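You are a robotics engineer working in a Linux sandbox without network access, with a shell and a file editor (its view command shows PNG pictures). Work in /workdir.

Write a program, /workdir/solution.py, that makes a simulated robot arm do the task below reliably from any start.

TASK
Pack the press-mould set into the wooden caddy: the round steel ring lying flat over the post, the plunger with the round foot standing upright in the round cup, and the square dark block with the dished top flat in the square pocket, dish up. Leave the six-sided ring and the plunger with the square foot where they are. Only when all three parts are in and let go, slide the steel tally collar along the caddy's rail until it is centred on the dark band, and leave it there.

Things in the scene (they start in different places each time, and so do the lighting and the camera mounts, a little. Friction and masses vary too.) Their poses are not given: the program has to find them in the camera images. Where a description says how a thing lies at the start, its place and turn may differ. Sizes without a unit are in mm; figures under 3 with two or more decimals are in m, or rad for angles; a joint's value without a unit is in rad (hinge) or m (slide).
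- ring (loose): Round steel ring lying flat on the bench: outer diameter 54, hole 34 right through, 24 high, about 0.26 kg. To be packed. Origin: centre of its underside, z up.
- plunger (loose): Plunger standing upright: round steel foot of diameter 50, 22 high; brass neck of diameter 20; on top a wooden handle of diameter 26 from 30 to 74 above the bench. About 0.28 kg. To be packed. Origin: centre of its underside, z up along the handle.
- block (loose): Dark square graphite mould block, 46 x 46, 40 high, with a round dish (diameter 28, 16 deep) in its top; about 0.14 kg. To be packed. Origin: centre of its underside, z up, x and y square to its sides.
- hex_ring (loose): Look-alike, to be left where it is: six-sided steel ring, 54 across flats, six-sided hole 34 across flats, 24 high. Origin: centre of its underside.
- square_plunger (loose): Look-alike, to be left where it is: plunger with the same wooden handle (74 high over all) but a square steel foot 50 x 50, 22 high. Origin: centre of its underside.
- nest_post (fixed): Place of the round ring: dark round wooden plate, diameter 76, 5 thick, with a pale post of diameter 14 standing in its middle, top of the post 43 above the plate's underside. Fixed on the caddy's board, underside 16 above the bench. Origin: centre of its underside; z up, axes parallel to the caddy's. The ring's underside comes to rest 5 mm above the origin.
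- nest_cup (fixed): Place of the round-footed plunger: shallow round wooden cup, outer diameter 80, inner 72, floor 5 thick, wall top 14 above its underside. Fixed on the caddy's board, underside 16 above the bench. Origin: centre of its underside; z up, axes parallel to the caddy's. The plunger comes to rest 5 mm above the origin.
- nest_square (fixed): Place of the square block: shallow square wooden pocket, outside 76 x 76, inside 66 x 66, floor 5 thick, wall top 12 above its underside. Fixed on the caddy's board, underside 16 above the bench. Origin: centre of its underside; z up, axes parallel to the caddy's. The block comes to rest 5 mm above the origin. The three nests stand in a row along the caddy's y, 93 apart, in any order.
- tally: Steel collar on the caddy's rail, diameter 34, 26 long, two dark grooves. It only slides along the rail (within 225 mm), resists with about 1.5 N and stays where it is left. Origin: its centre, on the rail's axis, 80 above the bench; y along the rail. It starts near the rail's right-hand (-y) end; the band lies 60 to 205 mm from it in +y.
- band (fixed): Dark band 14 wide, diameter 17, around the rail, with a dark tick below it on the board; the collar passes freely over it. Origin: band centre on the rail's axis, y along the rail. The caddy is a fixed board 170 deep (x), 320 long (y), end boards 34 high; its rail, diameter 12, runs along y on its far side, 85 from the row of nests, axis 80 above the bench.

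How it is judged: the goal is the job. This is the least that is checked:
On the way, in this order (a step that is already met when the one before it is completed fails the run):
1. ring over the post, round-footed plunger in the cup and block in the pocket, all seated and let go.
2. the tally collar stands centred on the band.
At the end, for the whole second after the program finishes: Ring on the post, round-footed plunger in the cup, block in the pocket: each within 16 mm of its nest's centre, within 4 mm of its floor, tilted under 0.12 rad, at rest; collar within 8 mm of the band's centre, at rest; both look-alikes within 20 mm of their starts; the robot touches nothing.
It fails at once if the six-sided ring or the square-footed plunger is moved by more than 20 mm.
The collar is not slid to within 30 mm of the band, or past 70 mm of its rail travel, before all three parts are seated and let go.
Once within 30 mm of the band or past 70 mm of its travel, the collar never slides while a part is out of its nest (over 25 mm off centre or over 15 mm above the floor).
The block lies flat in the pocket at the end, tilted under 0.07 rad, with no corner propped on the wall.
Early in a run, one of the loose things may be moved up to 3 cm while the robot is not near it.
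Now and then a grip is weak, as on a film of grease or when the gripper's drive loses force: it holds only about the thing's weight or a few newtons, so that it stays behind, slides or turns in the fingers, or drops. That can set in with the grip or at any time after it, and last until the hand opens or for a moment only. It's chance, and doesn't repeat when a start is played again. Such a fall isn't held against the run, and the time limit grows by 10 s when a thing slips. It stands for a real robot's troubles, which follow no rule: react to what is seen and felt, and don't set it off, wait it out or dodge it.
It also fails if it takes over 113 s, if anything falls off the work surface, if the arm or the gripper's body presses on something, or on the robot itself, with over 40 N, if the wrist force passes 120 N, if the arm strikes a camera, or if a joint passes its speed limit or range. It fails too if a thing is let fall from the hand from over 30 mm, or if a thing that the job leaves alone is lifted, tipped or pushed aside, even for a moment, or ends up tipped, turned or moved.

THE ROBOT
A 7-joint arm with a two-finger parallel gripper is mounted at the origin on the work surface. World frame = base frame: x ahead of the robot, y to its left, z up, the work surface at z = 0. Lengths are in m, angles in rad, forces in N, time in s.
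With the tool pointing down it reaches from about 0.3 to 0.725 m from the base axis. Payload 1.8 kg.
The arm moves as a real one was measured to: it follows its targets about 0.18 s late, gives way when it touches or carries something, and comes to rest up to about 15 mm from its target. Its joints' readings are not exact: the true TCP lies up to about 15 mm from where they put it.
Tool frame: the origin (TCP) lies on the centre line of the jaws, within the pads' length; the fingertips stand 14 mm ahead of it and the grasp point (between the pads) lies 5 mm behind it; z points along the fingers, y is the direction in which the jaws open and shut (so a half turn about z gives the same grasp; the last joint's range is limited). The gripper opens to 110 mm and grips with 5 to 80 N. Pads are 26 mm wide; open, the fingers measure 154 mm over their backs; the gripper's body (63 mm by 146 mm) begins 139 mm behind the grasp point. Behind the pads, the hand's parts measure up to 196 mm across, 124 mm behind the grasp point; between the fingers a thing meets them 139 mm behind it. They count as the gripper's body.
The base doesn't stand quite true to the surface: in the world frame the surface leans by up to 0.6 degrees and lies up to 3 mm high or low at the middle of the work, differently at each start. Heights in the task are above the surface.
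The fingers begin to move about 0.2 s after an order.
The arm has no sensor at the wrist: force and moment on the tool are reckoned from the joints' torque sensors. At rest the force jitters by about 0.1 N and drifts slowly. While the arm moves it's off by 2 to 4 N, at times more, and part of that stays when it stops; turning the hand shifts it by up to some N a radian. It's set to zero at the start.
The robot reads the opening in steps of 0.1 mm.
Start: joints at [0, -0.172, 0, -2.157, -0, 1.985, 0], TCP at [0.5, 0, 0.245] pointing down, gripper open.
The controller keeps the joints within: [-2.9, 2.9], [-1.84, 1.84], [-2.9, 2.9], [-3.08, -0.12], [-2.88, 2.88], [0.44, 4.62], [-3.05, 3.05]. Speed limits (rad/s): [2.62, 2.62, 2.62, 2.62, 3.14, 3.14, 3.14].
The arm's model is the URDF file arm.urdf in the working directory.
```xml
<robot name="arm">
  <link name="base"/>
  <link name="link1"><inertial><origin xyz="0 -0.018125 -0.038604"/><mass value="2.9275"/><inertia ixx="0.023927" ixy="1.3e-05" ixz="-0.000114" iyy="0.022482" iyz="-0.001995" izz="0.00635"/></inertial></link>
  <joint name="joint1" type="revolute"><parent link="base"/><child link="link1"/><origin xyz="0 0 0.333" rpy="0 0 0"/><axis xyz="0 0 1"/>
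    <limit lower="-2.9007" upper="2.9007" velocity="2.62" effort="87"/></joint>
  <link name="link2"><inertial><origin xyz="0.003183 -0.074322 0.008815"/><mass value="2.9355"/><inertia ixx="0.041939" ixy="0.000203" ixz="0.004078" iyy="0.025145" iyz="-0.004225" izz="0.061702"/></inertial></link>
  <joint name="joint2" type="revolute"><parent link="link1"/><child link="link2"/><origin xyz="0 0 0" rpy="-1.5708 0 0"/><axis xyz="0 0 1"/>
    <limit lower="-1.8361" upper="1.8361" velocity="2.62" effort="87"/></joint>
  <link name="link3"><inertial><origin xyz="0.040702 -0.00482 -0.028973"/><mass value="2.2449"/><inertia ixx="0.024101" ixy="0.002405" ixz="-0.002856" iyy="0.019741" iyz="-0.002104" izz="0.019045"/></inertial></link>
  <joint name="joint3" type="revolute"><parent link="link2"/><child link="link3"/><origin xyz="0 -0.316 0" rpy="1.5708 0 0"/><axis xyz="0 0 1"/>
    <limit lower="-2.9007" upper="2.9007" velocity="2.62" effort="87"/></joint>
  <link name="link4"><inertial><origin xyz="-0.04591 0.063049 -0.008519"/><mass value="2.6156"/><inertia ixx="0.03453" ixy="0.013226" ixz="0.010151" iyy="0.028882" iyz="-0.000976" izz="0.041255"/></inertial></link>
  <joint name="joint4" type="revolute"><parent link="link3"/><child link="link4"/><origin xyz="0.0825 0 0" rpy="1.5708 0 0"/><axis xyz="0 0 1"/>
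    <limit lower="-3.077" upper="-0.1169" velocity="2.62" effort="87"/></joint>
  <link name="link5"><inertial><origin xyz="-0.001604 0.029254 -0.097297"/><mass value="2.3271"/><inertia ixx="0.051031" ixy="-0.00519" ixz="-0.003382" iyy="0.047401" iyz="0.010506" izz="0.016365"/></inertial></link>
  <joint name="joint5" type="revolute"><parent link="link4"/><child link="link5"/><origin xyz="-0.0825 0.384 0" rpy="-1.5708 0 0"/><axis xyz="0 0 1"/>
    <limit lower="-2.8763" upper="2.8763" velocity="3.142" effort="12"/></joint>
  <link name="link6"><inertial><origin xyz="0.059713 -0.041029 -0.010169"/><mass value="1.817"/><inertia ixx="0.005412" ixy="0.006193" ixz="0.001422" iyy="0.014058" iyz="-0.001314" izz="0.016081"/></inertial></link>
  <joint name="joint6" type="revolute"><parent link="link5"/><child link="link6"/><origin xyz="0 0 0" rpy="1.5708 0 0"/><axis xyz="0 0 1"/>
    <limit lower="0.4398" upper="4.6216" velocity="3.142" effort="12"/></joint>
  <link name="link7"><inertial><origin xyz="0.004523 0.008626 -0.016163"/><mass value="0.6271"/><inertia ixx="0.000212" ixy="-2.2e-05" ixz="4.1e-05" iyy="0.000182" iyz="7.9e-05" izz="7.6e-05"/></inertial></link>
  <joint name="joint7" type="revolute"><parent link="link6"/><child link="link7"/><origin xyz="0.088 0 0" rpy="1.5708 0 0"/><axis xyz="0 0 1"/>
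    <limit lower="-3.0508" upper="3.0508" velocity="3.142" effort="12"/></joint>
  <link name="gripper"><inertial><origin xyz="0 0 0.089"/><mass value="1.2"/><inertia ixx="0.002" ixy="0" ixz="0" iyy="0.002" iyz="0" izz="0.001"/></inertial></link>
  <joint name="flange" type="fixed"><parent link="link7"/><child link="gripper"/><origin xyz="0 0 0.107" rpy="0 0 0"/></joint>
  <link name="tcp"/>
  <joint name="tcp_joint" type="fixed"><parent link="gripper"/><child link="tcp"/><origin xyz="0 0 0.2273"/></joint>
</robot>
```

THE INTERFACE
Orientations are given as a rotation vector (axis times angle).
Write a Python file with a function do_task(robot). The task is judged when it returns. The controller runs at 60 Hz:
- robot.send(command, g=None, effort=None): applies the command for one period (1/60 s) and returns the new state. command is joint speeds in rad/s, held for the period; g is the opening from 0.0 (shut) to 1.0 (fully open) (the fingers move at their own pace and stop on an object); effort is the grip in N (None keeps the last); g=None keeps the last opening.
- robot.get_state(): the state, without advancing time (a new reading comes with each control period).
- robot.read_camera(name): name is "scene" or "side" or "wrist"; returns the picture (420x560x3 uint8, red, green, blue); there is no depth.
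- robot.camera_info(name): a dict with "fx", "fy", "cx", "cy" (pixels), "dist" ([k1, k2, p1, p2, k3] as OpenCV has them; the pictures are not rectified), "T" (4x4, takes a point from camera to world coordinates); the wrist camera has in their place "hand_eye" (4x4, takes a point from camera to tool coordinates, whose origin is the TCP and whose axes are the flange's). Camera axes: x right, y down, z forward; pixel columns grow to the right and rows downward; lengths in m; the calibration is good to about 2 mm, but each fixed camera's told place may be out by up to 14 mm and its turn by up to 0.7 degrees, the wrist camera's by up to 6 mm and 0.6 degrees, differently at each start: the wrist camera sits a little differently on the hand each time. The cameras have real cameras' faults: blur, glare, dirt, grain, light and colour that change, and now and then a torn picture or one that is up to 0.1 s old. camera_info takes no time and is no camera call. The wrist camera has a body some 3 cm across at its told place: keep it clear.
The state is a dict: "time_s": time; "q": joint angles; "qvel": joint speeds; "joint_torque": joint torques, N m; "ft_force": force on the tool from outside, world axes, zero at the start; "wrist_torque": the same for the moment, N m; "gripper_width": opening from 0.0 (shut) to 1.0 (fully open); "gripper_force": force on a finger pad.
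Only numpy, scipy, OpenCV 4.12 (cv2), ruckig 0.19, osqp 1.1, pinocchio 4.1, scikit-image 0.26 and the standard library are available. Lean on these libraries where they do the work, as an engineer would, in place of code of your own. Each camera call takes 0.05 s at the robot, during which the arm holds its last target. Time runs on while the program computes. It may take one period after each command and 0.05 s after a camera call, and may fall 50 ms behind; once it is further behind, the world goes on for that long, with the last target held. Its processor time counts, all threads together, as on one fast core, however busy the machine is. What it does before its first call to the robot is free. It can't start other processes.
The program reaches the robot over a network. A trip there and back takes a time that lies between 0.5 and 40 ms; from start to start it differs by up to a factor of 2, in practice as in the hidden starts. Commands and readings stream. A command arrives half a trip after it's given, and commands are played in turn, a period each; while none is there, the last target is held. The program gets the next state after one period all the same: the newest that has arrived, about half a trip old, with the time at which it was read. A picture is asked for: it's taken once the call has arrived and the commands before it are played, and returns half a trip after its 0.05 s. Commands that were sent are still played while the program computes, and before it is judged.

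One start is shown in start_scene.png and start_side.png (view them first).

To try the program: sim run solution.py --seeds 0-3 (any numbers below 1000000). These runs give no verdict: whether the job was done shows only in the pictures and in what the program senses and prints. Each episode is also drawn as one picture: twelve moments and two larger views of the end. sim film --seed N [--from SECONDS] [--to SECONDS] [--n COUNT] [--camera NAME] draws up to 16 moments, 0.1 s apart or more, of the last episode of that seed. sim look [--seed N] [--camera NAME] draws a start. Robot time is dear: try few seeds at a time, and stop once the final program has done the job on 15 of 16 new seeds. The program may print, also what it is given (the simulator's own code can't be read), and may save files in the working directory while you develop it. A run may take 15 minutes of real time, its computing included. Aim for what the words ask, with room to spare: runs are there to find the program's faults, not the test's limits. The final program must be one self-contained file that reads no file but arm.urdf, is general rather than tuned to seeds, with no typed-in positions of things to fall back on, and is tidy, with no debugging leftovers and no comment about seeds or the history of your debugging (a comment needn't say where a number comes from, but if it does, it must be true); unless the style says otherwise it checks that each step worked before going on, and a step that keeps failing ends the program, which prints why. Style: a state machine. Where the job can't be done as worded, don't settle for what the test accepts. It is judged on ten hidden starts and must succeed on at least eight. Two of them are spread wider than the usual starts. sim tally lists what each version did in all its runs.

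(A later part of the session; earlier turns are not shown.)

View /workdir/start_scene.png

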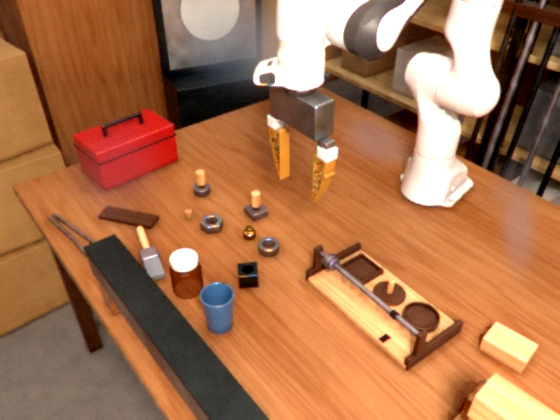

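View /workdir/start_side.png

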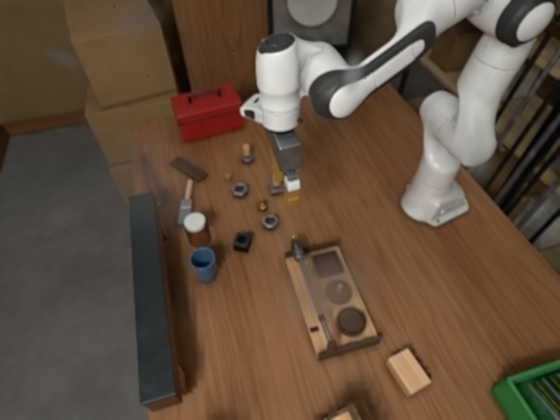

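```bash
cd /workdir; python3 - <<'EOF'
p='dev/src/0_head.py';s=open(p).read()
s=s.replace("from dataclasses import dataclass, field\n","from dataclasses import dataclass\n").replace("from collections import deque","from collections import Counter, deque")
s=s.replace("from scipy.ndimage import map_coordinates, maximum_filter\nfrom scipy.spatial.transform import Rotation\n","from scipy.ndimage import median_filter\nfrom scipy.optimize import least_squares\n")
s+='''def frame(position, yaw=0.0):
    pose = np.eye(4)
    pose[:3, :3], pose[:3, 3] = rot_z(yaw), position
    return pose


def twist(motion):
    return pin.exp6(np.asarray(motion, float)).homogeneous


def apply(pose, points):
    return np.asarray(points) @ pose[:3, :3].T + pose[:3, 3]


def yaw_of(pose):
    return np.arctan2(pose[1, 0], pose[0, 0])


def tilt_of(pose):
    return np.arccos(min(1.0, pose[2, 2]))


def apart(pose, other):
    """Level distance between two poses."""
    return np.linalg.norm(pose[:2, 3] - other[:2, 3])


'''
open(p,'w').write(s)

p='dev/src/1_arm.py';s=open(p).read()
a=s.index('class Arm:')
s=s[:a]+'''class Kinematics:
    """The arm's model, with the joints' reading errors and the base's stand on the bench once they are known."""

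    def __init__(self):
        self.model = pin.buildModelFromUrdf("arm.urdf")
        self.data = self.model.createData()
        self.tcp, self.flange = self.model.getFrameId("tcp"), self.model.getFrameId("gripper")
        self.offsets, self.base = np.zeros(7), np.eye(4)

    def set_errors(self, errors):
        """Seven joint offsets, then the base's height and its lean about x and y."""
        self.offsets, self.base = errors[:7], twist([0, 0, *errors[7:], 0])

    def tool(self, q):
        pin.framesForwardKinematics(self.model, self.data, q + self.offsets)
        return self.base @ self.data.oMf[self.tcp].homogeneous

    def jacobian(self, q, link):
        return pin.computeFrameJacobian(self.model, self.data, q, link, pin.LOCAL_WORLD_ALIGNED)

    def solve(self, pose, q):
        """Joint readings, next to q and with its third joint, that put the hand at the pose."""
        q, free = q.copy(), [0, 1, 3, 4, 5, 6]
        position, rotation = pose[:3] + [0, 0, TIP_AHEAD], rot_z(pose[3]) @ TOOL_DOWN
        for _ in range(2):
            tool = self.tool(q)
            error = np.r_[position - tool[:3, 3], pin.log3(rotation @ tool[:3, :3].T)]
            jac = self.jacobian(q, self.tcp)[:, free]
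            q[free] += np.linalg.solve(jac.T @ jac + 1e-4 * np.eye(6), jac.T @ error)
        return np.clip(q, self.model.lowerPositionLimit + 0.1, self.model.upperPositionLimit - 0.1)


'''+s[a:]
a=s.index('        urdf = Path');b=s.index('        self.robot = robot')
s=s[:a]+"        self.kinematics = Kinematics()\n"+s[b:]
a=s.index('    def tool(self, q=None)');b=s.index('    def _tick')
s=s[:a]+'''    def tool(self):
        return self.kinematics.tool(np.asarray(self.state["q"]))

    def pose(self):
        tool = self.tool()
        yaw = self.goal[3] + wrap(yaw_of(tool) - self.goal[3])
        return np.r_[apply(tool, [0, 0, TIP_AHEAD]), yaw]

'''+s[b:]
s=s.replace("        self.goal = self.pose()\n","        self.goal = np.zeros(4)\n        self.goal = self.pose()\n")
s=s.replace("self._solve(pose)","kinematics.solve(pose, self.q_ref)").replace("self._jacobian(q_ref, self.flange)","kinematics.jacobian(q_ref, kinematics.flange)").replace("pin.crba(self.model, self.data,","pin.crba(kinematics.model, kinematics.data,")
s=s.replace("        command, v_ref = np.zeros(7), np.zeros(7)\n","        kinematics, command, v_ref = self.kinematics, np.zeros(7), np.zeros(7)\n")
s=s.replace("            learning = self.GAIN_I * DT / (1","            learning = 0 if self.yielding else self.GAIN_I * DT / (1")
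s=s.replace("        self.payload = 0.0\n","        self.payload = 0.0\n        self.yielding = False     # while the hand is held by something, errors are not trimmed away\n")
s=s.replace("    SLIDE = (0.09, 0.3, 0.5)","    GENTLE = (0.08, 0.4, 0.5)")
s=s.replace("    def set_jaws(",'''    def adopt(self, errors):
        """Blend the model's errors in; the hand comes upright over its goal meanwhile."""
        for share in (1 - np.cos(np.linspace(0, np.pi, 24))) / 2:
            self.kinematics.set_errors(share * errors)
            self._tick(self.goal)

    def pushed(self, limit):
        """A test for move(): has the upward force on the hand grown by more than the limit since now?"""
        before = self.force[2]
        return lambda: self.force[2] - before > limit

    def set_jaws(''')
s=s.replace("DELAY_TICKS = 4","DELAY_TICKS = 3")
open(p,'w').write(s)
p='dev/src/0_head.py';s=open(p).read().replace("from pathlib import Path\n","");open(p,'w').write(s)

p='dev/src/2_shapes.py';s=open(p).read()
a=s.index('def frame(');b=s.index('def sample_lines')
s=s[:a]+s[b:]
s=s.replace("symmetry=None, levels=()):","symmetry=None, levels=(), tone=None):")
s=s.replace('''"""A rigid thing as the camera sees it: the edges of its prisms, and any further lines."""''','''"""A rigid thing as the camera sees it: the edges of its prisms, and any further lines.

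    levels are the heights of the outlines to search for. tone is (height, least, most): the bounds
    on the log brightness of the middle of its top, taken against the picture's median.
    """''')
s=s.replace("self.spacing, self.symmetry, self.levels = spacing, symmetry, levels","self.spacing, self.symmetry, self.levels, self.tone = spacing, symmetry, levels, tone")
a=s.index('HANDLE =');b=s.index("# The caddy's frame")
s=s[:a]+'''HANDLE = Prism(0, 26, 30, 74)
HOLE_TONE, HANDLE_TONE, DISH_TONE = (0.024, -9, 0.1), (0.074, -0.15, 9), (0.040, -9, -0.25)
SHAPES = {
    "ring": Shape([Prism(0, 54, 0, 24), Prism(0, 34, 0, 24, solid=False)], levels=[0.024], tone=HOLE_TONE),
    "hex_ring": Shape([Prism(6, 54, 0, 24), Prism(6, 34, 0, 24, solid=False)],
                      symmetry=np.pi / 3, levels=[0.024], tone=HOLE_TONE),
    "plunger": Shape([Prism(0, 50, 0, 22), HANDLE], levels=[0.022, 0.074], tone=HANDLE_TONE),
    "square_plunger": Shape([Prism(4, 50, 0, 22), HANDLE],
                            symmetry=np.pi / 2, levels=[0.022, 0.074], tone=HANDLE_TONE),
    "block": Shape([Prism(4, 46, 0, 40), Prism(0, 28, 0, 40, solid=False)],
                   symmetry=np.pi / 2, levels=[0.040], tone=DISH_TONE),
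}


@dataclass(frozen=True)
class Part:
    """How a part is gripped."""
    width: float      # between the jaws
    grip_at: float    # height of the fingertips above its underside
    height: float
    mass: float


PARTS = {"ring": Part(0.054, 0.006, 0.024, 0.26),
         "block": Part(0.046, 0.014, 0.040, 0.14),
         "plunger": Part(0.026, 0.036, 0.074, 0.28)}

'''+s[b:]
s=s.replace('permutations(("ring", "plunger", "block"))','permutations(PARTS)')
s=s.replace("COLLAR = Shape([Prism(0, 34, -13, 13, along_y=True)])","COLLAR = Shape([Prism(0, 34, -13, 13, along_y=True)]\n               + [Prism(0, 34.5, 0, y, along_y=True, solid=False) for y in (-8.8, -6.2, 6.2, 8.8)])")
s=s.replace("        if self.solids:\n            faces","        if self.solids:\n            self.vertices = np.vstack([prism.vertices() for prism in self.solids])\n            faces")
open(p,'w').write(s)

p='dev/src/3_vision.py';s=open(p).read()
s=s.replace('''with the tool pose it was taken from."""

    def __init__(self, camera, picture, tool, opening):
        self.camera, self.tool, self.opening = camera, tool, opening
        self.picture = picture
''','''with the pose it was taken from."""

    def __init__(self, camera, picture, q, tool, opening):
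        self.camera, self.picture, self.q, self.opening = camera, picture, q, opening
''')
a=s.index('        self.clear = None');b=s.index('    def mask(self')
s=s[:a]+'''        self.brightness = np.median(self.colour[:230:4, ::4, 0])
        self.place(tool)

    def place(self, tool):
        """Set where the tool was, and leave the hand out of the picture."""
        self.tool, self.pose = tool, tool @ self.camera.hand_eye
        self.projection = self.camera.matrix @ np.linalg.inv(self.pose)[:3]
        self.clear = np.zeros((420, 560), np.uint8)
        self.clear[4:350, 4:-4] = 1
        for side in (-1, 1):
            self.mask(apply(tool, finger_outline(side, self.opening)))

    def project(self, points):
        rays = points @ self.projection[:, :3].T + self.projection[:, 3]
        return rays[..., :2] / rays[..., 2:]

    def without(self, things):
        """A copy that leaves out the given (shape, pose) pairs."""
        view = copy(self)
        view.clear = self.clear.copy()
        for shape, pose in things:
            for prism in shape.solids:
                view.mask(apply(pose, prism.vertices()))
        return view

'''+s[b:]
s=s.replace("        homography = self.camera.matrix @ np.linalg.inv(self.pose)[:3] @ to_world\n        return cv2.warpPerspective(image, homography, grid.size[::-1], flags=cv2.INTER_LINEAR | cv2.WARP_INVERSE_MAP)\n",
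'''        return cv2.warpPerspective(image, self.projection @ to_world, grid.size[::-1],
                                   flags=cv2.INTER_LINEAR | cv2.WARP_INVERSE_MAP)

    def tone(self, shape, pose):
        """Log brightness of the middle of the shape's top against the picture's median."""
        spots = [(x, y, shape.tone[0]) for x in (-0.006, 0, 0.006) for y in (-0.006, 0, 0.006)]
        return np.median(lookup(self.colour, self.project(apply(pose, spots))[None])[..., 0]) - self.brightness

    def tone_fits(self, shape, pose):
        return shape.tone[1] < self.tone(shape, pose) < shape.tone[2]

    def oddness(self):
        """Per pixel, from 0 to 1: how unlike bare bench it is, by its colour and by edges across the grain."""
        small = cv2.resize(self.colour[:350], (40, 25), interpolation=cv2.INTER_AREA)
        usable = cv2.resize(self.clear[:350] * np.float32(1), (40, 25), interpolation=cv2.INTER_AREA) > 0.9
        small[~usable] = np.median(small[usable], axis=0)
        bench = cv2.resize(median_filter(small, (11, 11, 1)), (560, 350))
        bench = cv2.copyMakeBorder(bench, 0, 70, 0, 0, cv2.BORDER_REPLICATE)
        light, red, green = cv2.split(cv2.GaussianBlur(self.colour, (0, 0), 1.2) - bench)
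        tinted = np.maximum.reduce([light / 0.25, -red / 0.2, red / 0.45, green / 0.06]) - 0.6
        sample = self.edges[::4, ::4][self.clear[::4, ::4] > 0]
        grain = np.mean(sample[:, 1:] / (sample[:, :1] + 1e-5), axis=0)
        across = np.sqrt(np.maximum(self.edges[..., 0] - self.edges[..., 1:] @ (grain / np.linalg.norm(grain)), 0) / 2)
        return np.clip(np.clip(tinted, 0, 1) + 0.4 * np.clip(across / 0.04 - 0.6, 0, 1), 0, 1).astype(np.float32)
''')
s=s.replace("pin.exp6(moved * sigma).homogeneous","twist(moved * sigma)").replace("pin.exp6(step * sigma).homogeneous","twist(step * sigma)")
a=s.index('def agreement(');b=s.index('class Scan')
s=s[:a]+s[b:]
a=s.index('def calibrate_hand_eye')
s=s[:a]+'''@dataclass
class Sighting:
    name: str
    shape: Shape
    pose: np.ndarray
    view: View
    merit: float


def sight_things(view, grid, floor=0.0, sigma=(0.003, 0.003, 0.004, 0, 0, 0.1)):
    """The loose things on the grid that the view shows; where shapes compete for a place, the best one."""
    scan, found = Scan(view, grid, floor), []
    for name, shape in SHAPES.items():
        guesses = [guess for guess in scan.best(shape, 4) if guess[0] > 0.3 and view.tone_fits(shape, guess[1])]
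        for response, guess in guesses[:2]:
            pose = fit(shape, guess, [view], sigma, reach=7)
            score, share = view.match(shape, pose)
            if share > 0.6 and score > 0.5:
                found.append(Sighting(name, shape, pose, view, (2 * score + response) / 3))
    kept = {}
    for one in sorted(found, key=lambda sighting: -sighting.merit):
        if one.name not in kept and all(apart(one.pose, other.pose) > 0.04 for other in kept.values()):
            kept[one.name] = one
    return kept


def find_on_rail(shape, sights, low, high):
    """Where along the rail (the caddy's y) the shape is, and its match. sights are (view, caddy pose) pairs."""
    def score(y):
        matches = np.array([view.match(shape, caddy @ frame([RAIL_X, y, RAIL_Z])) for view, caddy in sights])
        return np.sum(matches[:, 0] * matches[:, 1]) / max(np.sum(matches[:, 1]), 0.7)

    best = max(np.arange(low, high, 0.002), key=score)
    best = max(best + np.arange(-0.002, 0.0021, 0.0005), key=score)
    return best, score(best)


# ---------------------------------------------------------------------------- self-calibration

def calibrate_hand_eye(camera, views):
    """Correct the camera's told place on the hand by where it sees the open fingers. Returns their match."""
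    picture = np.median([view.picture for view in views], axis=0).astype(np.uint8)
    still = View(camera, picture, None, np.eye(4), MAX_OPENING)
    still.clear[:] = 1
    fingers = finger_shape(MAX_OPENING)
    shifts = np.arange(-0.009, 0.0091, 0.001)
    guess = max((frame([x, y, z]) for x in shifts for y in shifts for z in (-0.004, 0.002)),
                key=lambda pose: still.match(fingers, pose)[0])
    seen = fit(fingers, guess, [still], [0.003] * 3 + [0.004] * 3, reach=6)
    score = still.match(fingers, seen)[0]
    if score > 0.5:
        camera.hand_eye = np.linalg.inv(seen) @ camera.hand_eye
        for view in views:
            view.place(view.tool)
    return score


def adjust_bundle(camera, sightings, poses):
    """Find the arm's errors, and the things' poses on the bench, that best explain all sightings together.

    Returns the errors (as Kinematics.set_errors takes them), the poses and the median misfit in pixels.
    """
    names, kinematics, evidence = list(poses), Kinematics(), []
    for one in sightings:
        pose = one.pose
        if one.name != "caddy":
            turn = yaw_of(poses[one.name]) - yaw_of(pose)
            pose = pose @ frame([0, 0, 0], turn - wrap(turn, one.shape.symmetry or 1e-6))
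        points, pixels, normals, _ = one.view.outline(one.shape, pose)
        steps = np.arange(-1.5, 1.6, 0.25)
        aligned, _ = one.view.profiles(pixels, normals, steps)
        best = aligned.argmax(axis=1)
        sharp = np.flatnonzero((best > 0) & (best < len(steps) - 1) & (aligned.max(axis=1) > EDGE_FLOOR ** 2))[::2]
        evidence.append((one, points[sharp], (pixels + normals * steps[best, None])[sharp], normals[sharp]))
    views = {id(one.view): one.view for one in sightings}
    sigma = np.r_[0.002, [0.012] * 3, [0.02] * 3, 0.003, 0.006, 0.006, np.tile([0.03, 0.03, 0.1], len(names))]

    def unpack(x):
        moves = (x * sigma)[10:].reshape(-1, 3)
        return (x * sigma)[:10], {name: frame([*(poses[name][:2, 3] + move[:2]), 0], yaw_of(poses[name]) + move[2])
                                  for name, move in zip(names, moves)}

    def misfits(x):
        errors, placed = unpack(x)
        kinematics.set_errors(errors)
        projections = {key: camera.matrix @ np.linalg.inv(kinematics.tool(view.q) @ camera.hand_eye)[:3]
                       for key, view in views.items()}
        gaps = []
        for one, points, pixels, normals in evidence:
            rays = apply(projections[id(one.view)] @ placed[one.name], points)
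            gaps.append(np.sum((rays[:, :2] / rays[:, 2:] - pixels) * normals, axis=1))
        return gaps

    x = np.zeros(len(sigma))
    for limit in (3.0, 2.0):
        x = least_squares(lambda x: np.concatenate(misfits(x) + [1.5 * x]), x, loss="soft_l1", max_nfev=6).x
        evidence = [item for item, gaps in zip(evidence, misfits(x)) if len(gaps) and np.median(np.abs(gaps)) < limit]
        if not evidence:
            return *unpack(x), np.inf
    return *unpack(x), np.median(np.abs(np.concatenate(misfits(x))))


'''
open(p,'w').write(s)
p='dev/src/0_head.py';s=open(p).read().replace("from dataclasses","from copy import copy\nfrom dataclasses");open(p,'w').write(s)
EOF
cat > dev/src/4_world.py <<'EOF'
# ---------------------------------------------------------------------------- what is where

BENCH = Grid((0.15, -0.66), (0.92, 0.60), 0.003)
CADDY_SIGMA = (0.005, 0.005, 0.006, 0.008, 0.008, 0.025)
JAW_ROOM = 0.008          # free between each jaw and a part before it is gripped
CLUTTER_HEIGHT = 0.045    # taken for whatever has no model
INNER_REACH = 0.32


class Trouble(Exception):
    """The job cannot go on."""


def finger_gap(points, pose, opening):
    """Distance from each point to the nearer finger, which thickens upwards, of a hand at the pose."""
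    x, y, z = ((points - pose[:3]) @ rot_z(pose[3])).T
    thickness = np.clip(0.008 + 0.37 * z, 0.008, 0.043)
    across = np.maximum(opening / 2 - np.abs(y), np.abs(y) - opening / 2 - thickness)
    return np.linalg.norm(np.maximum([np.abs(x) - 0.013, across, -z], 0), axis=0)


class World:
    """The caddy, the loose things and the clutter, in a frame that lies on the bench."""

    def __init__(self):
        self.order = self.caddy = self.collar_y = self.band_y = None
        self.things = {}
        self.odd_sum, self.odd_weight = np.zeros(BENCH.size, np.float32), np.zeros(BENCH.size, np.float32)

    @property
    def caddy_shape(self):
        return CADDIES[self.order]

    def nest(self, name, caddy=None):
        """Pose of a part that rests in its nest."""
        along = (self.order.index(name) - 1) * NEST_PITCH
        return (self.caddy if caddy is None else caddy) @ frame([0, along, NEST_FLOOR])

    def on_caddy(self, pose):
        x, y, _ = apply(np.linalg.inv(self.caddy), pose[:3, 3])
        return -0.08 < x < 0.14 and abs(y) < 0.185

    def loose(self, but=None):
        return [(SHAPES[name], pose) for name, pose in self.things.items() if name != but]

    def obstacles(self, but=None):
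        collar = self.caddy @ frame([RAIL_X, self.collar_y, RAIL_Z])
        return self.loose(but) + [(self.caddy_shape, self.caddy), (COLLAR, collar)]

    def find_caddy(self, views):
        grid, yaws = Grid((0.2, -0.25), (0.8, 0.6), 0.004), np.arange(-0.8, 0.81, 0.08)
        guesses = [(response, pose, view) for view in views
                   for response, pose in Scan(view, grid, 0.0).best(ANY_CADDY, 1, yaws)]
        if not guesses:
            return False
        response, pose, view = max(guesses, key=lambda guess: guess[0])
        self.caddy = fit(ANY_CADDY, pose, [view], CADDY_SIGMA)
        return response > 0.3

    def read_nest_order(self, views):
        """Tell from views of the whole caddy which nest stands where. Returns the match."""
        scores = Counter()
        for view in views:
            rough = fit(ANY_CADDY, self.caddy, [view], CADDY_SIGMA, reach=16)
            for order, shape in CADDIES.items():
                scores[order] += view.match(shape, fit(shape, rough, [view], np.array(CADDY_SIGMA) / 2, reach=7))[0]
        self.order = max(scores, key=scores.get)
        return scores[self.order] / len(views)

    def sight_caddy(self, views):
        sightings = []
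        for view in views:
            if view.match(self.caddy_shape, self.caddy)[1] > 0.45:
                pose = fit(self.caddy_shape, self.caddy, [view], 1.5 * np.array(CADDY_SIGMA), reach=18)
                pose = fit(self.caddy_shape, pose, [view], CADDY_SIGMA, reach=8)
                sightings.append(Sighting("caddy", self.caddy_shape, pose, view, view.match(self.caddy_shape, pose)[0]))
        return [one for one in sightings if one.merit > 0.55]

    def caddy_in(self, view):
        """The caddy's pose as this view has it, which takes out what is left of the arm's errors there."""
        view = view.without(self.loose())
        pose = fit(self.caddy_shape, self.caddy, [view], (0.002, 0.002, 0.001, 0, 0, 0.004), reach=7)
        score, share = view.match(self.caddy_shape, pose)
        return pose if score > 0.5 and share > 0.2 else self.caddy

    def identify(self, sightings):
        """Give each loose thing the place that most sightings speak for. Returns those sightings."""
        def support(one):
            return [other for other in sightings if other.name == one.name and apart(one.pose, other.pose) < 0.04]

        self.things, agreeing = {}, []
        for one in sorted(sightings, key=lambda one: -one.merit - sum(s.merit - 0.55 for s in support(one))):
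            if one.name not in self.things and all(apart(one.pose, pose) > 0.04 for pose in self.things.values()):
                self.things[one.name] = one.pose
                agreeing += support(one)
        return agreeing

    def note_clutter(self, view, weight=1.0):
        view = view.without(self.obstacles())
        seen = view.flatten(view.clear, BENCH, 0.015) * np.float32(weight)
        self.odd_sum += seen * view.flatten(view.oddness(), BENCH, 0.015)
        self.odd_weight += seen

    @property
    def clutter(self):
        return self.odd_sum / (self.odd_weight + 1e-3)

    def best_yaw(self, name, tips, yaws, favoured):
        """The hand's yaw that keeps the opened fingers best clear of all but the part, and the risk that is left."""
        opening = PARTS[name].width + 2 * JAW_ROOM
        solid = np.vstack([apply(pose, shape.points) for shape, pose in self.obstacles(but=name)])
        solid = solid[np.linalg.norm(solid[:, :2] - tips[:2], axis=1) < 0.12]
        clutter = self.clutter
        cells = np.argwhere(clutter > 0.1)
        cells = cells[np.linalg.norm(BENCH.point(cells) - tips[:2], axis=1) < 0.1]
        odd = np.c_[BENCH.point(cells), np.full(len(cells), CLUTTER_HEIGHT)]

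        def risk(yaw):
            hand = np.r_[tips, yaw]
            known = 10 * np.exp(-finger_gap(solid, hand, opening).min(initial=1.0) / 0.004)
            return known + np.sum(clutter[tuple(cells.T)] * np.exp(-finger_gap(odd, hand, opening) / 0.005)) / 15

        best = min(yaws, key=lambda yaw: risk(yaw) + 0.1 * abs(yaw - favoured))
        return best, risk(best)

    def plan_grasp(self, name, favoured=None):
        """The hand's pose for gripping a part, and the risk of touching something else."""
        part, pose = PARTS[name], self.things[name]
        tips = apply(pose, [0, 0, (part.grip_at + part.height) / 2]) - [0, 0, (part.height - part.grip_at) / 2]
        yaws = yaw_of(pose) + np.arange(-4, 5) * np.pi / 2 if name == "block" else np.arange(-3.0, 3.0, 0.1)
        yaws = yaws[np.abs(yaws - bearing(tips)) < 1.8]
        yaw, risk = self.best_yaw(name, tips, yaws, bearing(tips) / 2 if favoured is None else favoured)
        return np.r_[tips, yaw], risk

    def plan_seat_yaw(self, name):
        tips = self.nest(name)[:3, 3] + [0, 0, PARTS[name].grip_at]
        turns = np.array([-np.pi / 2, 0, np.pi / 2]) if name == "block" else np.arange(-1.5, 1.51, 0.1)
        return self.best_yaw(name, tips, yaw_of(self.caddy) + turns, yaw_of(self.caddy))[0]

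    def heights(self, but):
        clutter = cv2.blur(self.clutter, (3, 3))
        heights = np.where((clutter > 0.35) | (cv2.dilate(self.odd_weight, np.ones((31, 31))) == 0), CLUTTER_HEIGHT, 0)
        for shape, pose in self.obstacles(but):
            for prism in shape.solids:
                corners, patch = apply(pose, prism.vertices()), np.zeros(BENCH.size, np.uint8)
                cv2.fillConvexPoly(patch, cv2.convexHull(BENCH.index(corners)[:, ::-1].round().astype(np.int32)), 1)
                heights = np.maximum(heights, patch * corners[:, 2].max())
        return heights.astype(np.float32)

    def plan_route(self, name, start):
        """Legs (x, y, height of the part's underside) from the start to the part's nest.

        The route keeps low and over bare bench and enters the caddy by its open side, so that a part that
        slips has a short fall and lands on nothing.
        """
        heights = self.heights(but=name)
        swept, below = (cv2.dilate(heights, cv2.getStructuringElement(cv2.MORPH_ELLIPSE, (n, n))) for n in (39, 23))

        def leg(a, b):
            points = np.linspace(a, b, 60)
            cells = tuple(np.clip(BENCH.index(points).round().astype(int), 0, np.array(BENCH.size) - 1).T)
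            height, length = max(swept[cells].max() + 0.018, 0.03), np.linalg.norm(b - a)
            too_close = np.linalg.norm(points, axis=1).min() < INNER_REACH - 0.015
            return height, length * (1 + 10 * height + 6 * np.mean(below[cells] > 0)) + 9 * too_close

        nest = self.nest(name)
        stops = [nest[:2, 3]]
        if np.linalg.norm(start - stops[0]) > 0.12:
            gate = apply(nest, [-0.1, 0, 0])[:2]
            gate = gate * max(1, INNER_REACH / np.linalg.norm(gate))
            vias = [np.array([x, y]) for x in np.arange(0.27, 0.68, 0.03) for y in np.arange(-0.4, 0.25, 0.03)]
            vias = [via for via in vias if np.linalg.norm(via - start) > 0.06]
            stops = [min(vias, key=lambda via: leg(start, via)[1] + leg(via, gate)[1]), gate] + stops
        return [np.r_[b, leg(a, b)[0]] for a, b in zip([start] + stops, stops)]

    def is_seated(self, name, caddy):
        """Does the part, as last seen, lie flat within its nest's walls or around its post?"""
        pose = np.linalg.inv(self.nest(name, caddy)) @ self.things[name]
        if name == "block":
            inside = np.abs(apply(pose, SHAPES[name].vertices[:4])[:, :2]).max() < 0.0345
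        else:
            inside = np.linalg.norm(pose[:2, 3]) < 0.0125
        return inside and abs(pose[2, 3]) < 0.008 and tilt_of(pose) < 0.12


EOF
cat > dev/src/5_job.py <<'EOF'
# ---------------------------------------------------------------------------- the job

SURVEY = [(0.60, -0.03, 0.28, 0.0), (0.53, -0.29, 0.28, -0.5), (0.33, -0.28, 0.28, -0.6),
          (0.37, -0.03, 0.28, 0.0), (0.36, 0.22, 0.28, 0.1)]
SECOND_SURVEY = [(0.55, 0.20, 0.28, 0.3), (0.50, -0.14, 0.24, -0.2), (0.40, -0.42, 0.26, -0.8),
                 (0.32, -0.15, 0.24, -0.4), (0.45, 0.08, 0.30, 0.0)]
TRAVEL_HEIGHT = 0.14
GRIP_FORCE, COLLAR_FORCE = 40.0, 20.0
TIME_LIMIT, TIME_PER_SLIP = 113.0, 10.0
MAX_FAILURES = 4
RESTING_SIGMA = (0.003, 0.003, 0.003, 0.08, 0.08, 0.1)


class State(Enum):
    SURVEY = auto()
    CHOOSE_PART = auto()
    LOCATE = auto()
    SEARCH = auto()
    GRASP = auto()
    LIFT = auto()
    CARRY = auto()
    SEAT = auto()
    SET_DOWN = auto()
    LET_GO = auto()
    CHECK_PART = auto()
    CHECK_SET = auto()
    GRIP_COLLAR = auto()
    SLIDE_COLLAR = auto()
    CHECK_COLLAR = auto()
    DONE = auto()


class Job:
    """The state machine: each state is the method of its name, which returns the next state."""

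    def __init__(self, robot):
        self.robot, self.arm, self.world = robot, Arm(robot), World()
        self.camera = Camera(robot.camera_info("wrist"))
        self.views, self.failures = [], Counter()
        self.to_pack = list(PARTS)
        self.name = None      # the part being worked on
        self.held = None      # its pose in the tool frame while it is gripped
        self.grasp_pose = self.route = self.caddy_here = None

    def run(self):
        state = State.SURVEY
        try:
            while state is not State.DONE:
                self.say(state.name)
                state = getattr(self, state.name.lower())()
            self.say("done: the set is packed and the collar is on the band")
        except Trouble as trouble:
            self.say(f"giving up in {state.name}: {trouble}")
        self.arm.hold(0.1)

    def say(self, text):
        print(f"{self.arm.time:6.1f} s  {self.name or '':8}{text}")

    def failed(self, step, why, next_state):
        """Count a failed step. Gives the state that tries again, unless the step keeps failing."""
        self.say(why)
        self.failures[step, self.name] += 1
        if self.failures[step, self.name] >= MAX_FAILURES:
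            raise Trouble(f"{why} ({MAX_FAILURES} times)")
        return next_state

    # -- looking and moving

    def look(self):
        self.arm.rest()
        picture = self.robot.read_camera("wrist")
        return View(self.camera, picture, np.array(self.arm.state["q"]), self.arm.tool(), self.arm.width)

    def look_from(self, pose):
        self.rise()
        self.arm.set_jaws(MAX_OPENING)
        self.arm.move(pose)
        self.arm.settle(0.003, 0.15)
        return self.look()

    def look_at(self, point, yaw, height=TRAVEL_HEIGHT):
        """Look from a little behind the point, so that the fingers don't hide what is beside it."""
        back = 0.02 + 0.15 * height
        place = np.asarray(point[:2]) - back * np.array([np.cos(yaw), np.sin(yaw)])
        place *= np.clip(np.linalg.norm(place), INNER_REACH, 0.70) / np.linalg.norm(place)
        return self.look_from([*place, height, yaw])

    def look_at_caddy(self, turn=0.0, height=0.22):
        return self.look_at(apply(self.world.caddy, [0.03, 0, 0]), yaw_of(self.world.caddy) + turn, height)

    def move_to_height(self, height, pace, stop_if=None):
        return self.arm.move([*self.arm.goal[:2], height, self.arm.goal[3]], pace, stop_if)

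    def rise(self):
        if self.arm.goal[2] < TRAVEL_HEIGHT - 0.015:
            self.move_to_height(TRAVEL_HEIGHT - 0.01, Arm.CARRY)

    def sight_around(self, view, pose, span=0.13):
        """Update the poses of the loose things that the view shows near the pose. Returns their names."""
        world = self.world
        grid = Grid(pose[:2, 3] - span, pose[:2, 3] + span, 0.0015)
        seen = sight_things(view, grid, sigma=(0.003, 0.003, 0.001, 0, 0, 0.1))
        seen = {name: one for name, one in seen.items() if not world.on_caddy(one.pose)}
        if world.on_caddy(pose):
            raised = sight_things(view, grid, NEST_FLOOR, RESTING_SIGMA)
            seen.update({name: one for name, one in raised.items() if world.on_caddy(one.pose) and name in PARTS})
        names = [name for name, one in seen.items() if one.merit > 0.55 and (
            name == self.name or name in world.things and apart(one.pose, world.things[name]) < 0.045)]
        world.things.update({name: seen[name].pose for name in names})
        return names

    def sight_in_nest(self, view, name):
        """Is the part seen seated in its nest?"""
        world, shape = self.world, SHAPES[name]
        caddy = world.caddy_in(view)
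        nest = world.nest(name, caddy)
        grid = Grid(nest[:2, 3] - 0.065, nest[:2, 3] + 0.065, 0.0015)
        guesses = [nest] + [pose for _, pose in Scan(view, grid, NEST_FLOOR).best(shape, 2)]
        poses = [fit(shape, guess, [view], RESTING_SIGMA, reach=8) for guess in guesses]
        pose = max(poses, key=lambda pose: view.match(shape, pose)[0])
        score, share = view.match(shape, pose)
        if score < 0.5 or share < 0.5:
            return False
        world.things[name] = pose
        x, y, z, = 1000 * apply(np.linalg.inv(nest), pose[:3, 3])
        self.say(f"{name} is at ({x:.1f}, {y:.1f}, {z:.1f}) mm in its nest, tilt {tilt_of(pose):.2f}, match {score:.2f}")
        return world.is_seated(name, caddy)

    def grip_lost(self):
        return self.arm.width < PARTS[self.name].width - 0.006

    def grip_weak(self):
        return self.arm.state["gripper_force"] < 0.4 * GRIP_FORCE

    def sight_in_hand(self, view):
        """Update the part's pose in the hand. Returns how far it has shifted there, or None if it is not seen."""
        shape, expected = SHAPES[self.name], view.tool @ self.held
        pose = fit(shape, expected, [view], (0.003, 0.001, 0.005, 0.01, 0.1, 0.02), reach=16)
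        score = view.match(shape, pose)[0]
        shift = np.abs(apply(pose, shape.vertices) - apply(expected, shape.vertices)).max()
        self.say(f"in hand: shifted {1000 * shift:.1f} mm, tilt {tilt_of(pose):.2f}, match {score:.2f}")
        if score < 0.45:
            return None
        self.held = np.linalg.inv(view.tool) @ pose
        return shift

    def hang(self):
        """How far the lowest point of the held part is below the fingertips."""
        return apply(self.held, SHAPES[self.name].vertices)[:, 2].max() - TIP_AHEAD

    def hand_over(self, point, yaw, height):
        """The hand's pose that has the held part over the point with its underside at the height."""
        offset = rot_z(yaw) @ TOOL_DOWN @ apply(self.held, [0, 0, 0.01])
        return np.r_[point[:2] - offset[:2], height + self.hang(), yaw]

    def lower_onto(self, floor):
        """Lower the held part until it is felt to stand. Returns how far above the floor it then should be."""
        arm, level = self.arm, floor + self.hang()
        if self.move_to_height(min(level + 0.008, arm.goal[2]), Arm.GENTLE, arm.pushed(8.0)):
            arm.settle(0.0015, 0.3)
            self.move_to_height(level - 0.005, Arm.FEEL, arm.pushed(4.5))
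        arm.hold(0.05)
        reached = arm.pose()[2]
        arm.yielding = True
        self.move_to_height(reached, Arm.GENTLE)
        arm.yielding = False
        return reached - level

    def dropped(self):
        """The part has left the hand; it is first looked for below the hand."""
        self.world.things[self.name] = frame([*self.arm.pose()[:2], 0])
        self.held, self.arm.payload = None, 0.0
        return self.failed("hold", "the part slipped out of the hand", State.LOCATE)

    # -- states: finding everything

    def survey(self):
        world, first = self.world, not self.views
        self.views += [self.look()] if first else []
        self.views += [self.look_from(pose) for pose in (SURVEY if first else SECOND_SURVEY)]
        if calibrate_hand_eye(self.camera, self.views) < 0.5:
            return self.failed("survey", "the fingers are not seen where they should be", State.SURVEY)
        if not world.find_caddy([view for view in self.views if view.tool[1, 3] > -0.1]):
            return self.failed("survey", "the caddy is not seen", State.SURVEY)
        caddy_views = [self.look_at_caddy(1.1, 0.2), self.look_at_caddy(0.0, 0.22), self.look_at_caddy(-1.0, 0.2)]
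        self.views += caddy_views
        if world.read_nest_order(caddy_views) < 0.5:
            return self.failed("survey", "the nests are not recognised", State.SURVEY)

        grid = Grid((0.24, -0.62), (0.84, 0.34), 0.002)
        sightings = world.identify([one for view in self.views if view not in caddy_views
                                    for one in sight_things(view, grid).values() if not world.on_caddy(one.pose)
                                    or one.merit > 0.7])
        missing = [name for name in SHAPES if name not in world.things]
        if missing and (first or set(missing) & set(PARTS)):
            return self.failed("survey", f"not seen: {', '.join(missing)}", State.SURVEY)

        errors, poses, misfit = adjust_bundle(self.camera, sightings + world.sight_caddy(self.views),
                                              {"caddy": world.caddy, **world.things})
        if misfit > 1.5:
            return self.failed("survey", f"the views disagree by {misfit:.1f} pixels", State.SURVEY)
        world.caddy, world.things = poses.pop("caddy"), poses
        kinematics = Kinematics()
        kinematics.set_errors(errors)
        for view in self.views:
            view.place(kinematics.tool(view.q))
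        sights = [(view, world.caddy_in(view)) for view in caddy_views]
        world.collar_y, collar_match = find_on_rail(COLLAR, sights, -0.135, -0.04)
        world.band_y, band_match = find_on_rail(BAND, sights, world.collar_y + 0.045, 0.135)
        if min(collar_match, band_match) < 0.4:
            for view in self.views:
                view.place(self.arm.kinematics.tool(view.q))
            return self.failed("survey", "the collar or the band is not seen", State.SURVEY)
        for view in self.views:
            world.note_clutter(view)
        self.arm.adopt(errors)
        self.say(f"views agree to {misfit:.2f} px; nests {world.order}; collar at {1000 * world.collar_y:.1f} mm "
                 f"({collar_match:.2f}), band at {1000 * world.band_y:.1f} mm ({band_match:.2f})")
        return State.CHOOSE_PART

    # -- states: packing one part

    def choose_part(self):
        """Parts go in the order of PARTS, except that one that is hemmed in waits for the others."""
        if not self.to_pack:
            self.name = None
            return State.CHECK_SET
        self.name = min(self.to_pack, key=lambda name: max(self.world.plan_grasp(name)[1], 1.0))
        return State.LOCATE

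    def locate(self):
        world, name = self.world, self.name
        planned, _ = world.plan_grasp(name, self.arm.goal[3] if self.failures["hold", name] else None)
        view = self.look_at(planned, planned[3])
        if name not in self.sight_around(view, world.things[name]):
            return self.failed("locate", "the part is not where it was thought to be", State.SEARCH)
        if name not in self.to_pack or world.is_seated(name, world.caddy):
            return State.CHECK_PART
        world.note_clutter(view, weight=6.0)
        self.grasp_pose, risk = world.plan_grasp(name, planned[3])
        self.say(f"grip at {np.round(self.grasp_pose, 3)}, {1000 * np.linalg.norm(self.grasp_pose[:3] - planned[:3]):.1f} mm "
                 f"from the plan, risk {risk:.2f}")
        return State.GRASP

    def search(self):
        """Look for the part from higher up: first where it was lost, then all over the bench."""
        world, name = self.world, self.name
        lost = world.things[name]
        places = [(lost[:2, 3], bearing(lost[:2, 3]) + turn) for turn in (0.0, 0.9)]
        for point, yaw in places + [(np.array(pose[:2]) + [0.07, 0], pose[3]) for pose in reversed(SURVEY)]:
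            view = self.look_at(point, yaw, 0.25)
            if name in self.sight_around(view, frame([*point, 0]), span=0.25):
                return State.LOCATE
        raise Trouble(f"the {name} is nowhere to be seen standing upright")

    def grasp(self):
        arm, part, pose = self.arm, PARTS[self.name], self.grasp_pose
        arm.set_jaws(part.width + 2 * JAW_ROOM, GRIP_FORCE)
        arm.move([*pose[:2], TRAVEL_HEIGHT - 0.015, pose[3]], Arm.CARRY)
        arm.settle(0.002, 0.3)
        top = pose[2] - part.grip_at + part.height
        if not (self.move_to_height(top + 0.012, Arm.NEAR, arm.pushed(9.0))
                and self.move_to_height(pose[2], Arm.GENTLE, arm.pushed(7.0))):
            reached = arm.pose()[2]
            self.move_to_height(reached + 0.002, Arm.GENTLE)
            if reached > top - 0.011:
                return self.failed("grasp", "the fingers met something on the way down", State.LOCATE)
        arm.settle(0.001, 0.5)
        arm.set_jaws(0.0)
        arm.await_jaws()
        self.say(f"gripped {1000 * arm.width:.1f} mm with {arm.state['gripper_force']:.1f} N")
        if abs(arm.width - part.width) > 0.004 or self.grip_weak():
            arm.set_jaws(part.width + 2 * JAW_ROOM)
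            arm.await_jaws()
            return self.failed("grasp", "the grip does not feel right", State.LOCATE)
        x, _, z = apply(np.linalg.inv(arm.tool()), self.world.things[self.name][:3, 3])
        self.held = frame([x, 0, z])
        self.held[:3, :3] = TOOL_DOWN
        return State.LIFT

    def lift(self):
        arm, name = self.arm, self.name
        self.route = self.world.plan_route(name, arm.goal[:2])
        floor = self.world.things[name][2, 3]
        arm.payload = PARTS[name].mass
        self.move_to_height(floor + 0.02 + self.hang(), Arm.NEAR, self.grip_lost)
        view = self.look()
        if self.grip_lost():
            return self.dropped()
        shift = self.sight_in_hand(view)
        if shift is None or shift > 0.008 or self.grip_weak():
            return self.failed("hold", "the part has slid in the hand", State.SET_DOWN)
        return State.CARRY

    def carry(self):
        arm, world = self.arm, self.world
        seat_yaw = world.plan_seat_yaw(self.name)
        for index, stop in enumerate(self.route):
            yaw = arm.goal[3] if index == 0 and len(self.route) > 1 else seat_yaw
            pose = self.hand_over(stop, yaw, stop[2])
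            if abs(pose[2] - arm.goal[2]) > 0.004:
                self.move_to_height(pose[2], Arm.CARRY, self.grip_lost)
            if self.grip_lost() or not arm.move(pose, Arm.CARRY, self.grip_lost):
                return self.dropped()
        return State.SEAT

    def seat(self):
        arm, world, name = self.arm, self.world, self.name
        arm.settle(0.002, 0.2)
        view = self.look()
        if self.grip_lost():
            return self.dropped()
        self.sight_in_hand(view)
        world.things[name] = view.tool @ self.held
        nest = world.nest(name, world.caddy_in(view))
        self.say(f"nest {1000 * (nest - world.nest(name))[:3, 3].round(4)}")
        pose = self.hand_over(nest[:3, 3], arm.goal[3], 0)
        arm.move([*pose[:2], *arm.goal[2:]], Arm.NEAR)
        arm.settle(0.001, 0.4)
        above = self.lower_onto(nest[2, 3])
        self.say(f"stands {1000 * above:.1f} mm above the nest's floor")
        if self.grip_lost():
            return self.dropped()
        if above > 0.005:
            view = self.look()
            seen = self.sight_in_hand(view) is not None
            if above > 0.03 and name == "ring" or seen and apart(view.tool @ self.held, nest) > 0.008:
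                self.move_to_height(arm.goal[2] + 0.025, Arm.NEAR)
                return self.failed("seat", "the part stands on the nest's edge", State.SEAT)
        return State.LET_GO

    def set_down(self):
        """Put a part that is poorly held back down, to grip it anew."""
        self.lower_onto(self.world.things[self.name][2, 3])
        self.let_go()
        return State.LOCATE

    def let_go(self):
        arm = self.arm
        self.world.things[self.name] = arm.tool() @ self.held
        arm.set_jaws(PARTS[self.name].width + 2 * JAW_ROOM)
        arm.await_jaws()
        self.held, arm.payload = None, 0.0
        if arm.width < PARTS[self.name].width + JAW_ROOM:
            return self.failed("let go", "the jaws do not open", State.CHECK_PART)
        return State.CHECK_PART

    def check_part(self):
        view = self.look_at(self.world.nest(self.name)[:3, 3], self.arm.goal[3])
        if not self.sight_in_nest(view, self.name):
            return self.failed("check", "the part is not seated", State.LOCATE)
        self.to_pack.remove(self.name)
        return State.CHOOSE_PART

    # -- states: the collar

    def check_set(self):
        view = self.look_at_caddy(height=0.17)
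        self.to_pack = [name for name in PARTS if not self.sight_in_nest(view, name)]
        if self.to_pack:
            return self.failed("check", f"not seated: {', '.join(self.to_pack)}", State.CHOOSE_PART)
        return State.GRIP_COLLAR

    def rail_pose(self, along, height):
        """The hand's pose over the rail with its jaws across it."""
        point = apply(self.caddy_here, [RAIL_X, along, height])
        return np.r_[point, yaw_of(self.caddy_here) + np.pi / 2]

    def sight_collar(self, view):
        world = self.world
        self.caddy_here = world.caddy_in(view)
        along, score = find_on_rail(COLLAR, [(view, self.caddy_here)], -0.135, 0.135)
        self.say(f"collar is {1000 * (along - world.band_y):.1f} mm from the band, match {score:.2f}")
        if score > 0.4:
            world.collar_y = along
        return score > 0.4

    def grip_collar(self):
        arm, world = self.arm, self.world
        self.caddy_here = world.caddy
        above = self.rail_pose(world.collar_y, TRAVEL_HEIGHT)
        if not self.sight_collar(self.look_at(above, above[3], 0.16)):
            return self.failed("collar", "the collar is not seen", State.GRIP_COLLAR)
        arm.set_jaws(0.034 + 2 * JAW_ROOM, COLLAR_FORCE)
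        arm.move(self.rail_pose(world.collar_y, RAIL_Z + 0.04), Arm.CARRY)
        arm.settle(0.0015, 0.3)
        if not self.move_to_height(RAIL_Z - 0.013, Arm.GENTLE, arm.pushed(7.0)):
            return self.failed("collar", "the fingers met something on the way down", State.GRIP_COLLAR)
        arm.settle(0.001, 0.5)
        arm.set_jaws(0.0)
        arm.await_jaws()
        if abs(arm.width - 0.034) > 0.004:
            self.release_collar()
            return self.failed("collar", "the jaws did not close on the collar", State.GRIP_COLLAR)
        return State.SLIDE_COLLAR

    def release_collar(self):
        self.arm.set_jaws(0.034 + 2 * JAW_ROOM)
        self.arm.await_jaws()
        self.arm.yielding = False

    def slide_collar(self):
        arm, world = self.arm, self.world
        arm.yielding, before = True, arm.force
        axis = self.caddy_here[:3, 1]
        end = arm.pose() + np.r_[axis * (world.band_y - world.collar_y), 0]

        def hindered():
            return np.linalg.norm(arm.force - before) > 25 or arm.width < 0.028

        if arm.move(end, Arm.GENTLE, hindered):
            for _ in range(3):
                arm.settle(0.001, 0.2)
                short = (end - arm.pose())[:3] @ axis
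                if abs(short) < 0.001:
                    break
                arm.move(arm.goal + np.r_[axis * short, 0], Arm.GENTLE)
        self.release_collar()
        return State.CHECK_COLLAR

    def check_collar(self):
        world = self.world
        view = self.look_at(apply(world.caddy, [RAIL_X - 0.02, world.band_y, 0]), yaw_of(world.caddy), 0.17)
        if not self.sight_collar(view):
            return self.failed("collar", "the collar is not seen", State.GRIP_COLLAR)
        if abs(world.collar_y - world.band_y) > 0.003:
            return self.failed("collar", "the collar is not centred on the band", State.GRIP_COLLAR)
        return State.DONE


def do_task(robot):
    Job(robot).run()
EOF
cat > dev/wrap.txt <<'EOF'


import pickle,os,traceback
def do_task(robot):
    job=Job(robot); a=job.arm; shots=[]; log=[]; said=[]
    t0=a._tick
    def tick(p=None):
        t0(p); log.append((a.goal.copy(),a.pose(),a.state,a.target.copy()))
    a._tick=tick
    l0=job.look
    def look():
        v=l0(); shots.append(dict(t=a.time,pic=v.picture,q=v.q,tool=v.tool,w=v.opening,name=job.name,held=job.held,things=dict(job.world.things))); return v
    job.look=look
    try: job.run()
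    except Exception: print(traceback.format_exc())
    k=job.arm.kinematics; print('offsets',np.round(k.offsets*1e3,1),np.round(pin.log6(k.base).vector*1e3,1))
    fn=f'dev/runs/r{int(__import__("time").time())%100000}_{os.getpid()}.pkl'
    pickle.dump(dict(info=robot.camera_info('wrist'),he=job.camera.hand_eye,log=log,shots=shots,world=job.world.__dict__,off=k.offsets,base=k.base),open(fn,'wb')); print(fn)
EOF
mkdir -p dev/runs; cat > dev/build.sh <<'EOF'
cd /workdir; cat dev/src/*.py > solution.py; cat solution.py dev/wrap.txt > dev/run.py
EOF
sh dev/build.sh
python3 - <<'EOF'
s=open('dev/lib.py').read()
s=s.replace("View(cam,im,T,s['gripper_width']*.11)","View(cam,im,s['q'],T,s['gripper_width']*.11)")
open('dev/lib.py','w').write(s)
EOF
cat > dev/t6.py <<'EOF'
exec(open('dev/lib.py').read())
ims=[]
for f in FILES:
    cam,vs=load(f); w=World(); t=[time.time()]
    calibrate_hand_eye(cam,vs); t.append(time.time())
    ok=w.find_caddy([v for v in vs[:6] if v.tool[1,3]>-.1]); t.append(time.time())
    sc=w.read_nest_order(vs[4:7]); t.append(time.time())
    grid = Grid((0.24, -0.62), (0.84, 0.34), 0.002)
    al=[o for v in vs for o in sight_things(v,grid).values()]; t.append(time.time())
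    s=w.identify(al)
    print(f,ok,w.order,round(sc,2))
    for n in SHAPES: print('  ',n,w.things.get(n,np.eye(4))[:2,3],[(round(float(o.merit),2),round(float(o.view.tone(o.shape,o.pose)),2)) for o in s if o.name==n],'BAD',[(round(float(o.merit),2),o.pose[:2,3]) for o in al if o.name==n and not any(o is x for x in s)])
    e,poses,mis=adjust_bundle(cam,s+w.sight_caddy(vs),{'caddy':w.caddy,**w.things}); t.append(time.time())
    w.caddy=poses.pop('caddy'); w.things=poses; k=Kinematics(); k.set_errors(e); [v.place(k.tool(v.q)) for v in vs]
    sights=[(v,w.caddy_in(v)) for v in vs[4:7]]
    w.collar_y,c=find_on_rail(COLLAR,sights,-.135,-.04); w.band_y,b=find_on_rail(BAND,sights,w.collar_y+.045,.135); t.append(time.time())
    for v in vs: w.note_clutter(v)
    t.append(time.time())
    print('  ',np.round(e*1e3,1),round(mis,2),np.round([w.collar_y,c,w.band_y,b],4),[(p-w.caddy)[:3,3]*1e3 for _,p in sights])
    im=cv2.cvtColor((w.clutter*255).astype(np.uint8),cv2.COLOR_GRAY2BGR); im[...,0]=np.maximum(im[...,0],(w.heights(None)>0)*140); im=cv2.resize(im,None,fx=2,fy=2)
    P=lambda p:tuple((BENCH.index(p)[::-1]*2).astype(int).tolist())
    for n in PARTS:
        g,r=w.plan_grasp(n); rt=w.plan_route(n,g[:2]); print('  ',n,g,round(r,2),np.array(rt)[:,2],round(w.plan_seat_yaw(n)-yaw_of(w.caddy),2))
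        for sg in (-1,1): cv2.polylines(im,[np.array([P(g[:3]+rot_z(g[3])@[x,sg*(PARTS[n].width/2+y),0]) for x,y in ((-.013,.008),(.013,.008),(.013,.03),(-.013,.03))])],True,(0,255,0))
        cv2.polylines(im,[np.array([P(g)]+[P(x) for x in rt])],False,(0,0,255))
    t.append(time.time()); print('  ',np.diff(t)); ims.append(im[::-1,::-1])
tile(ims,2,'dev/m0.png')
EOF
python3 dev/t6.py
```

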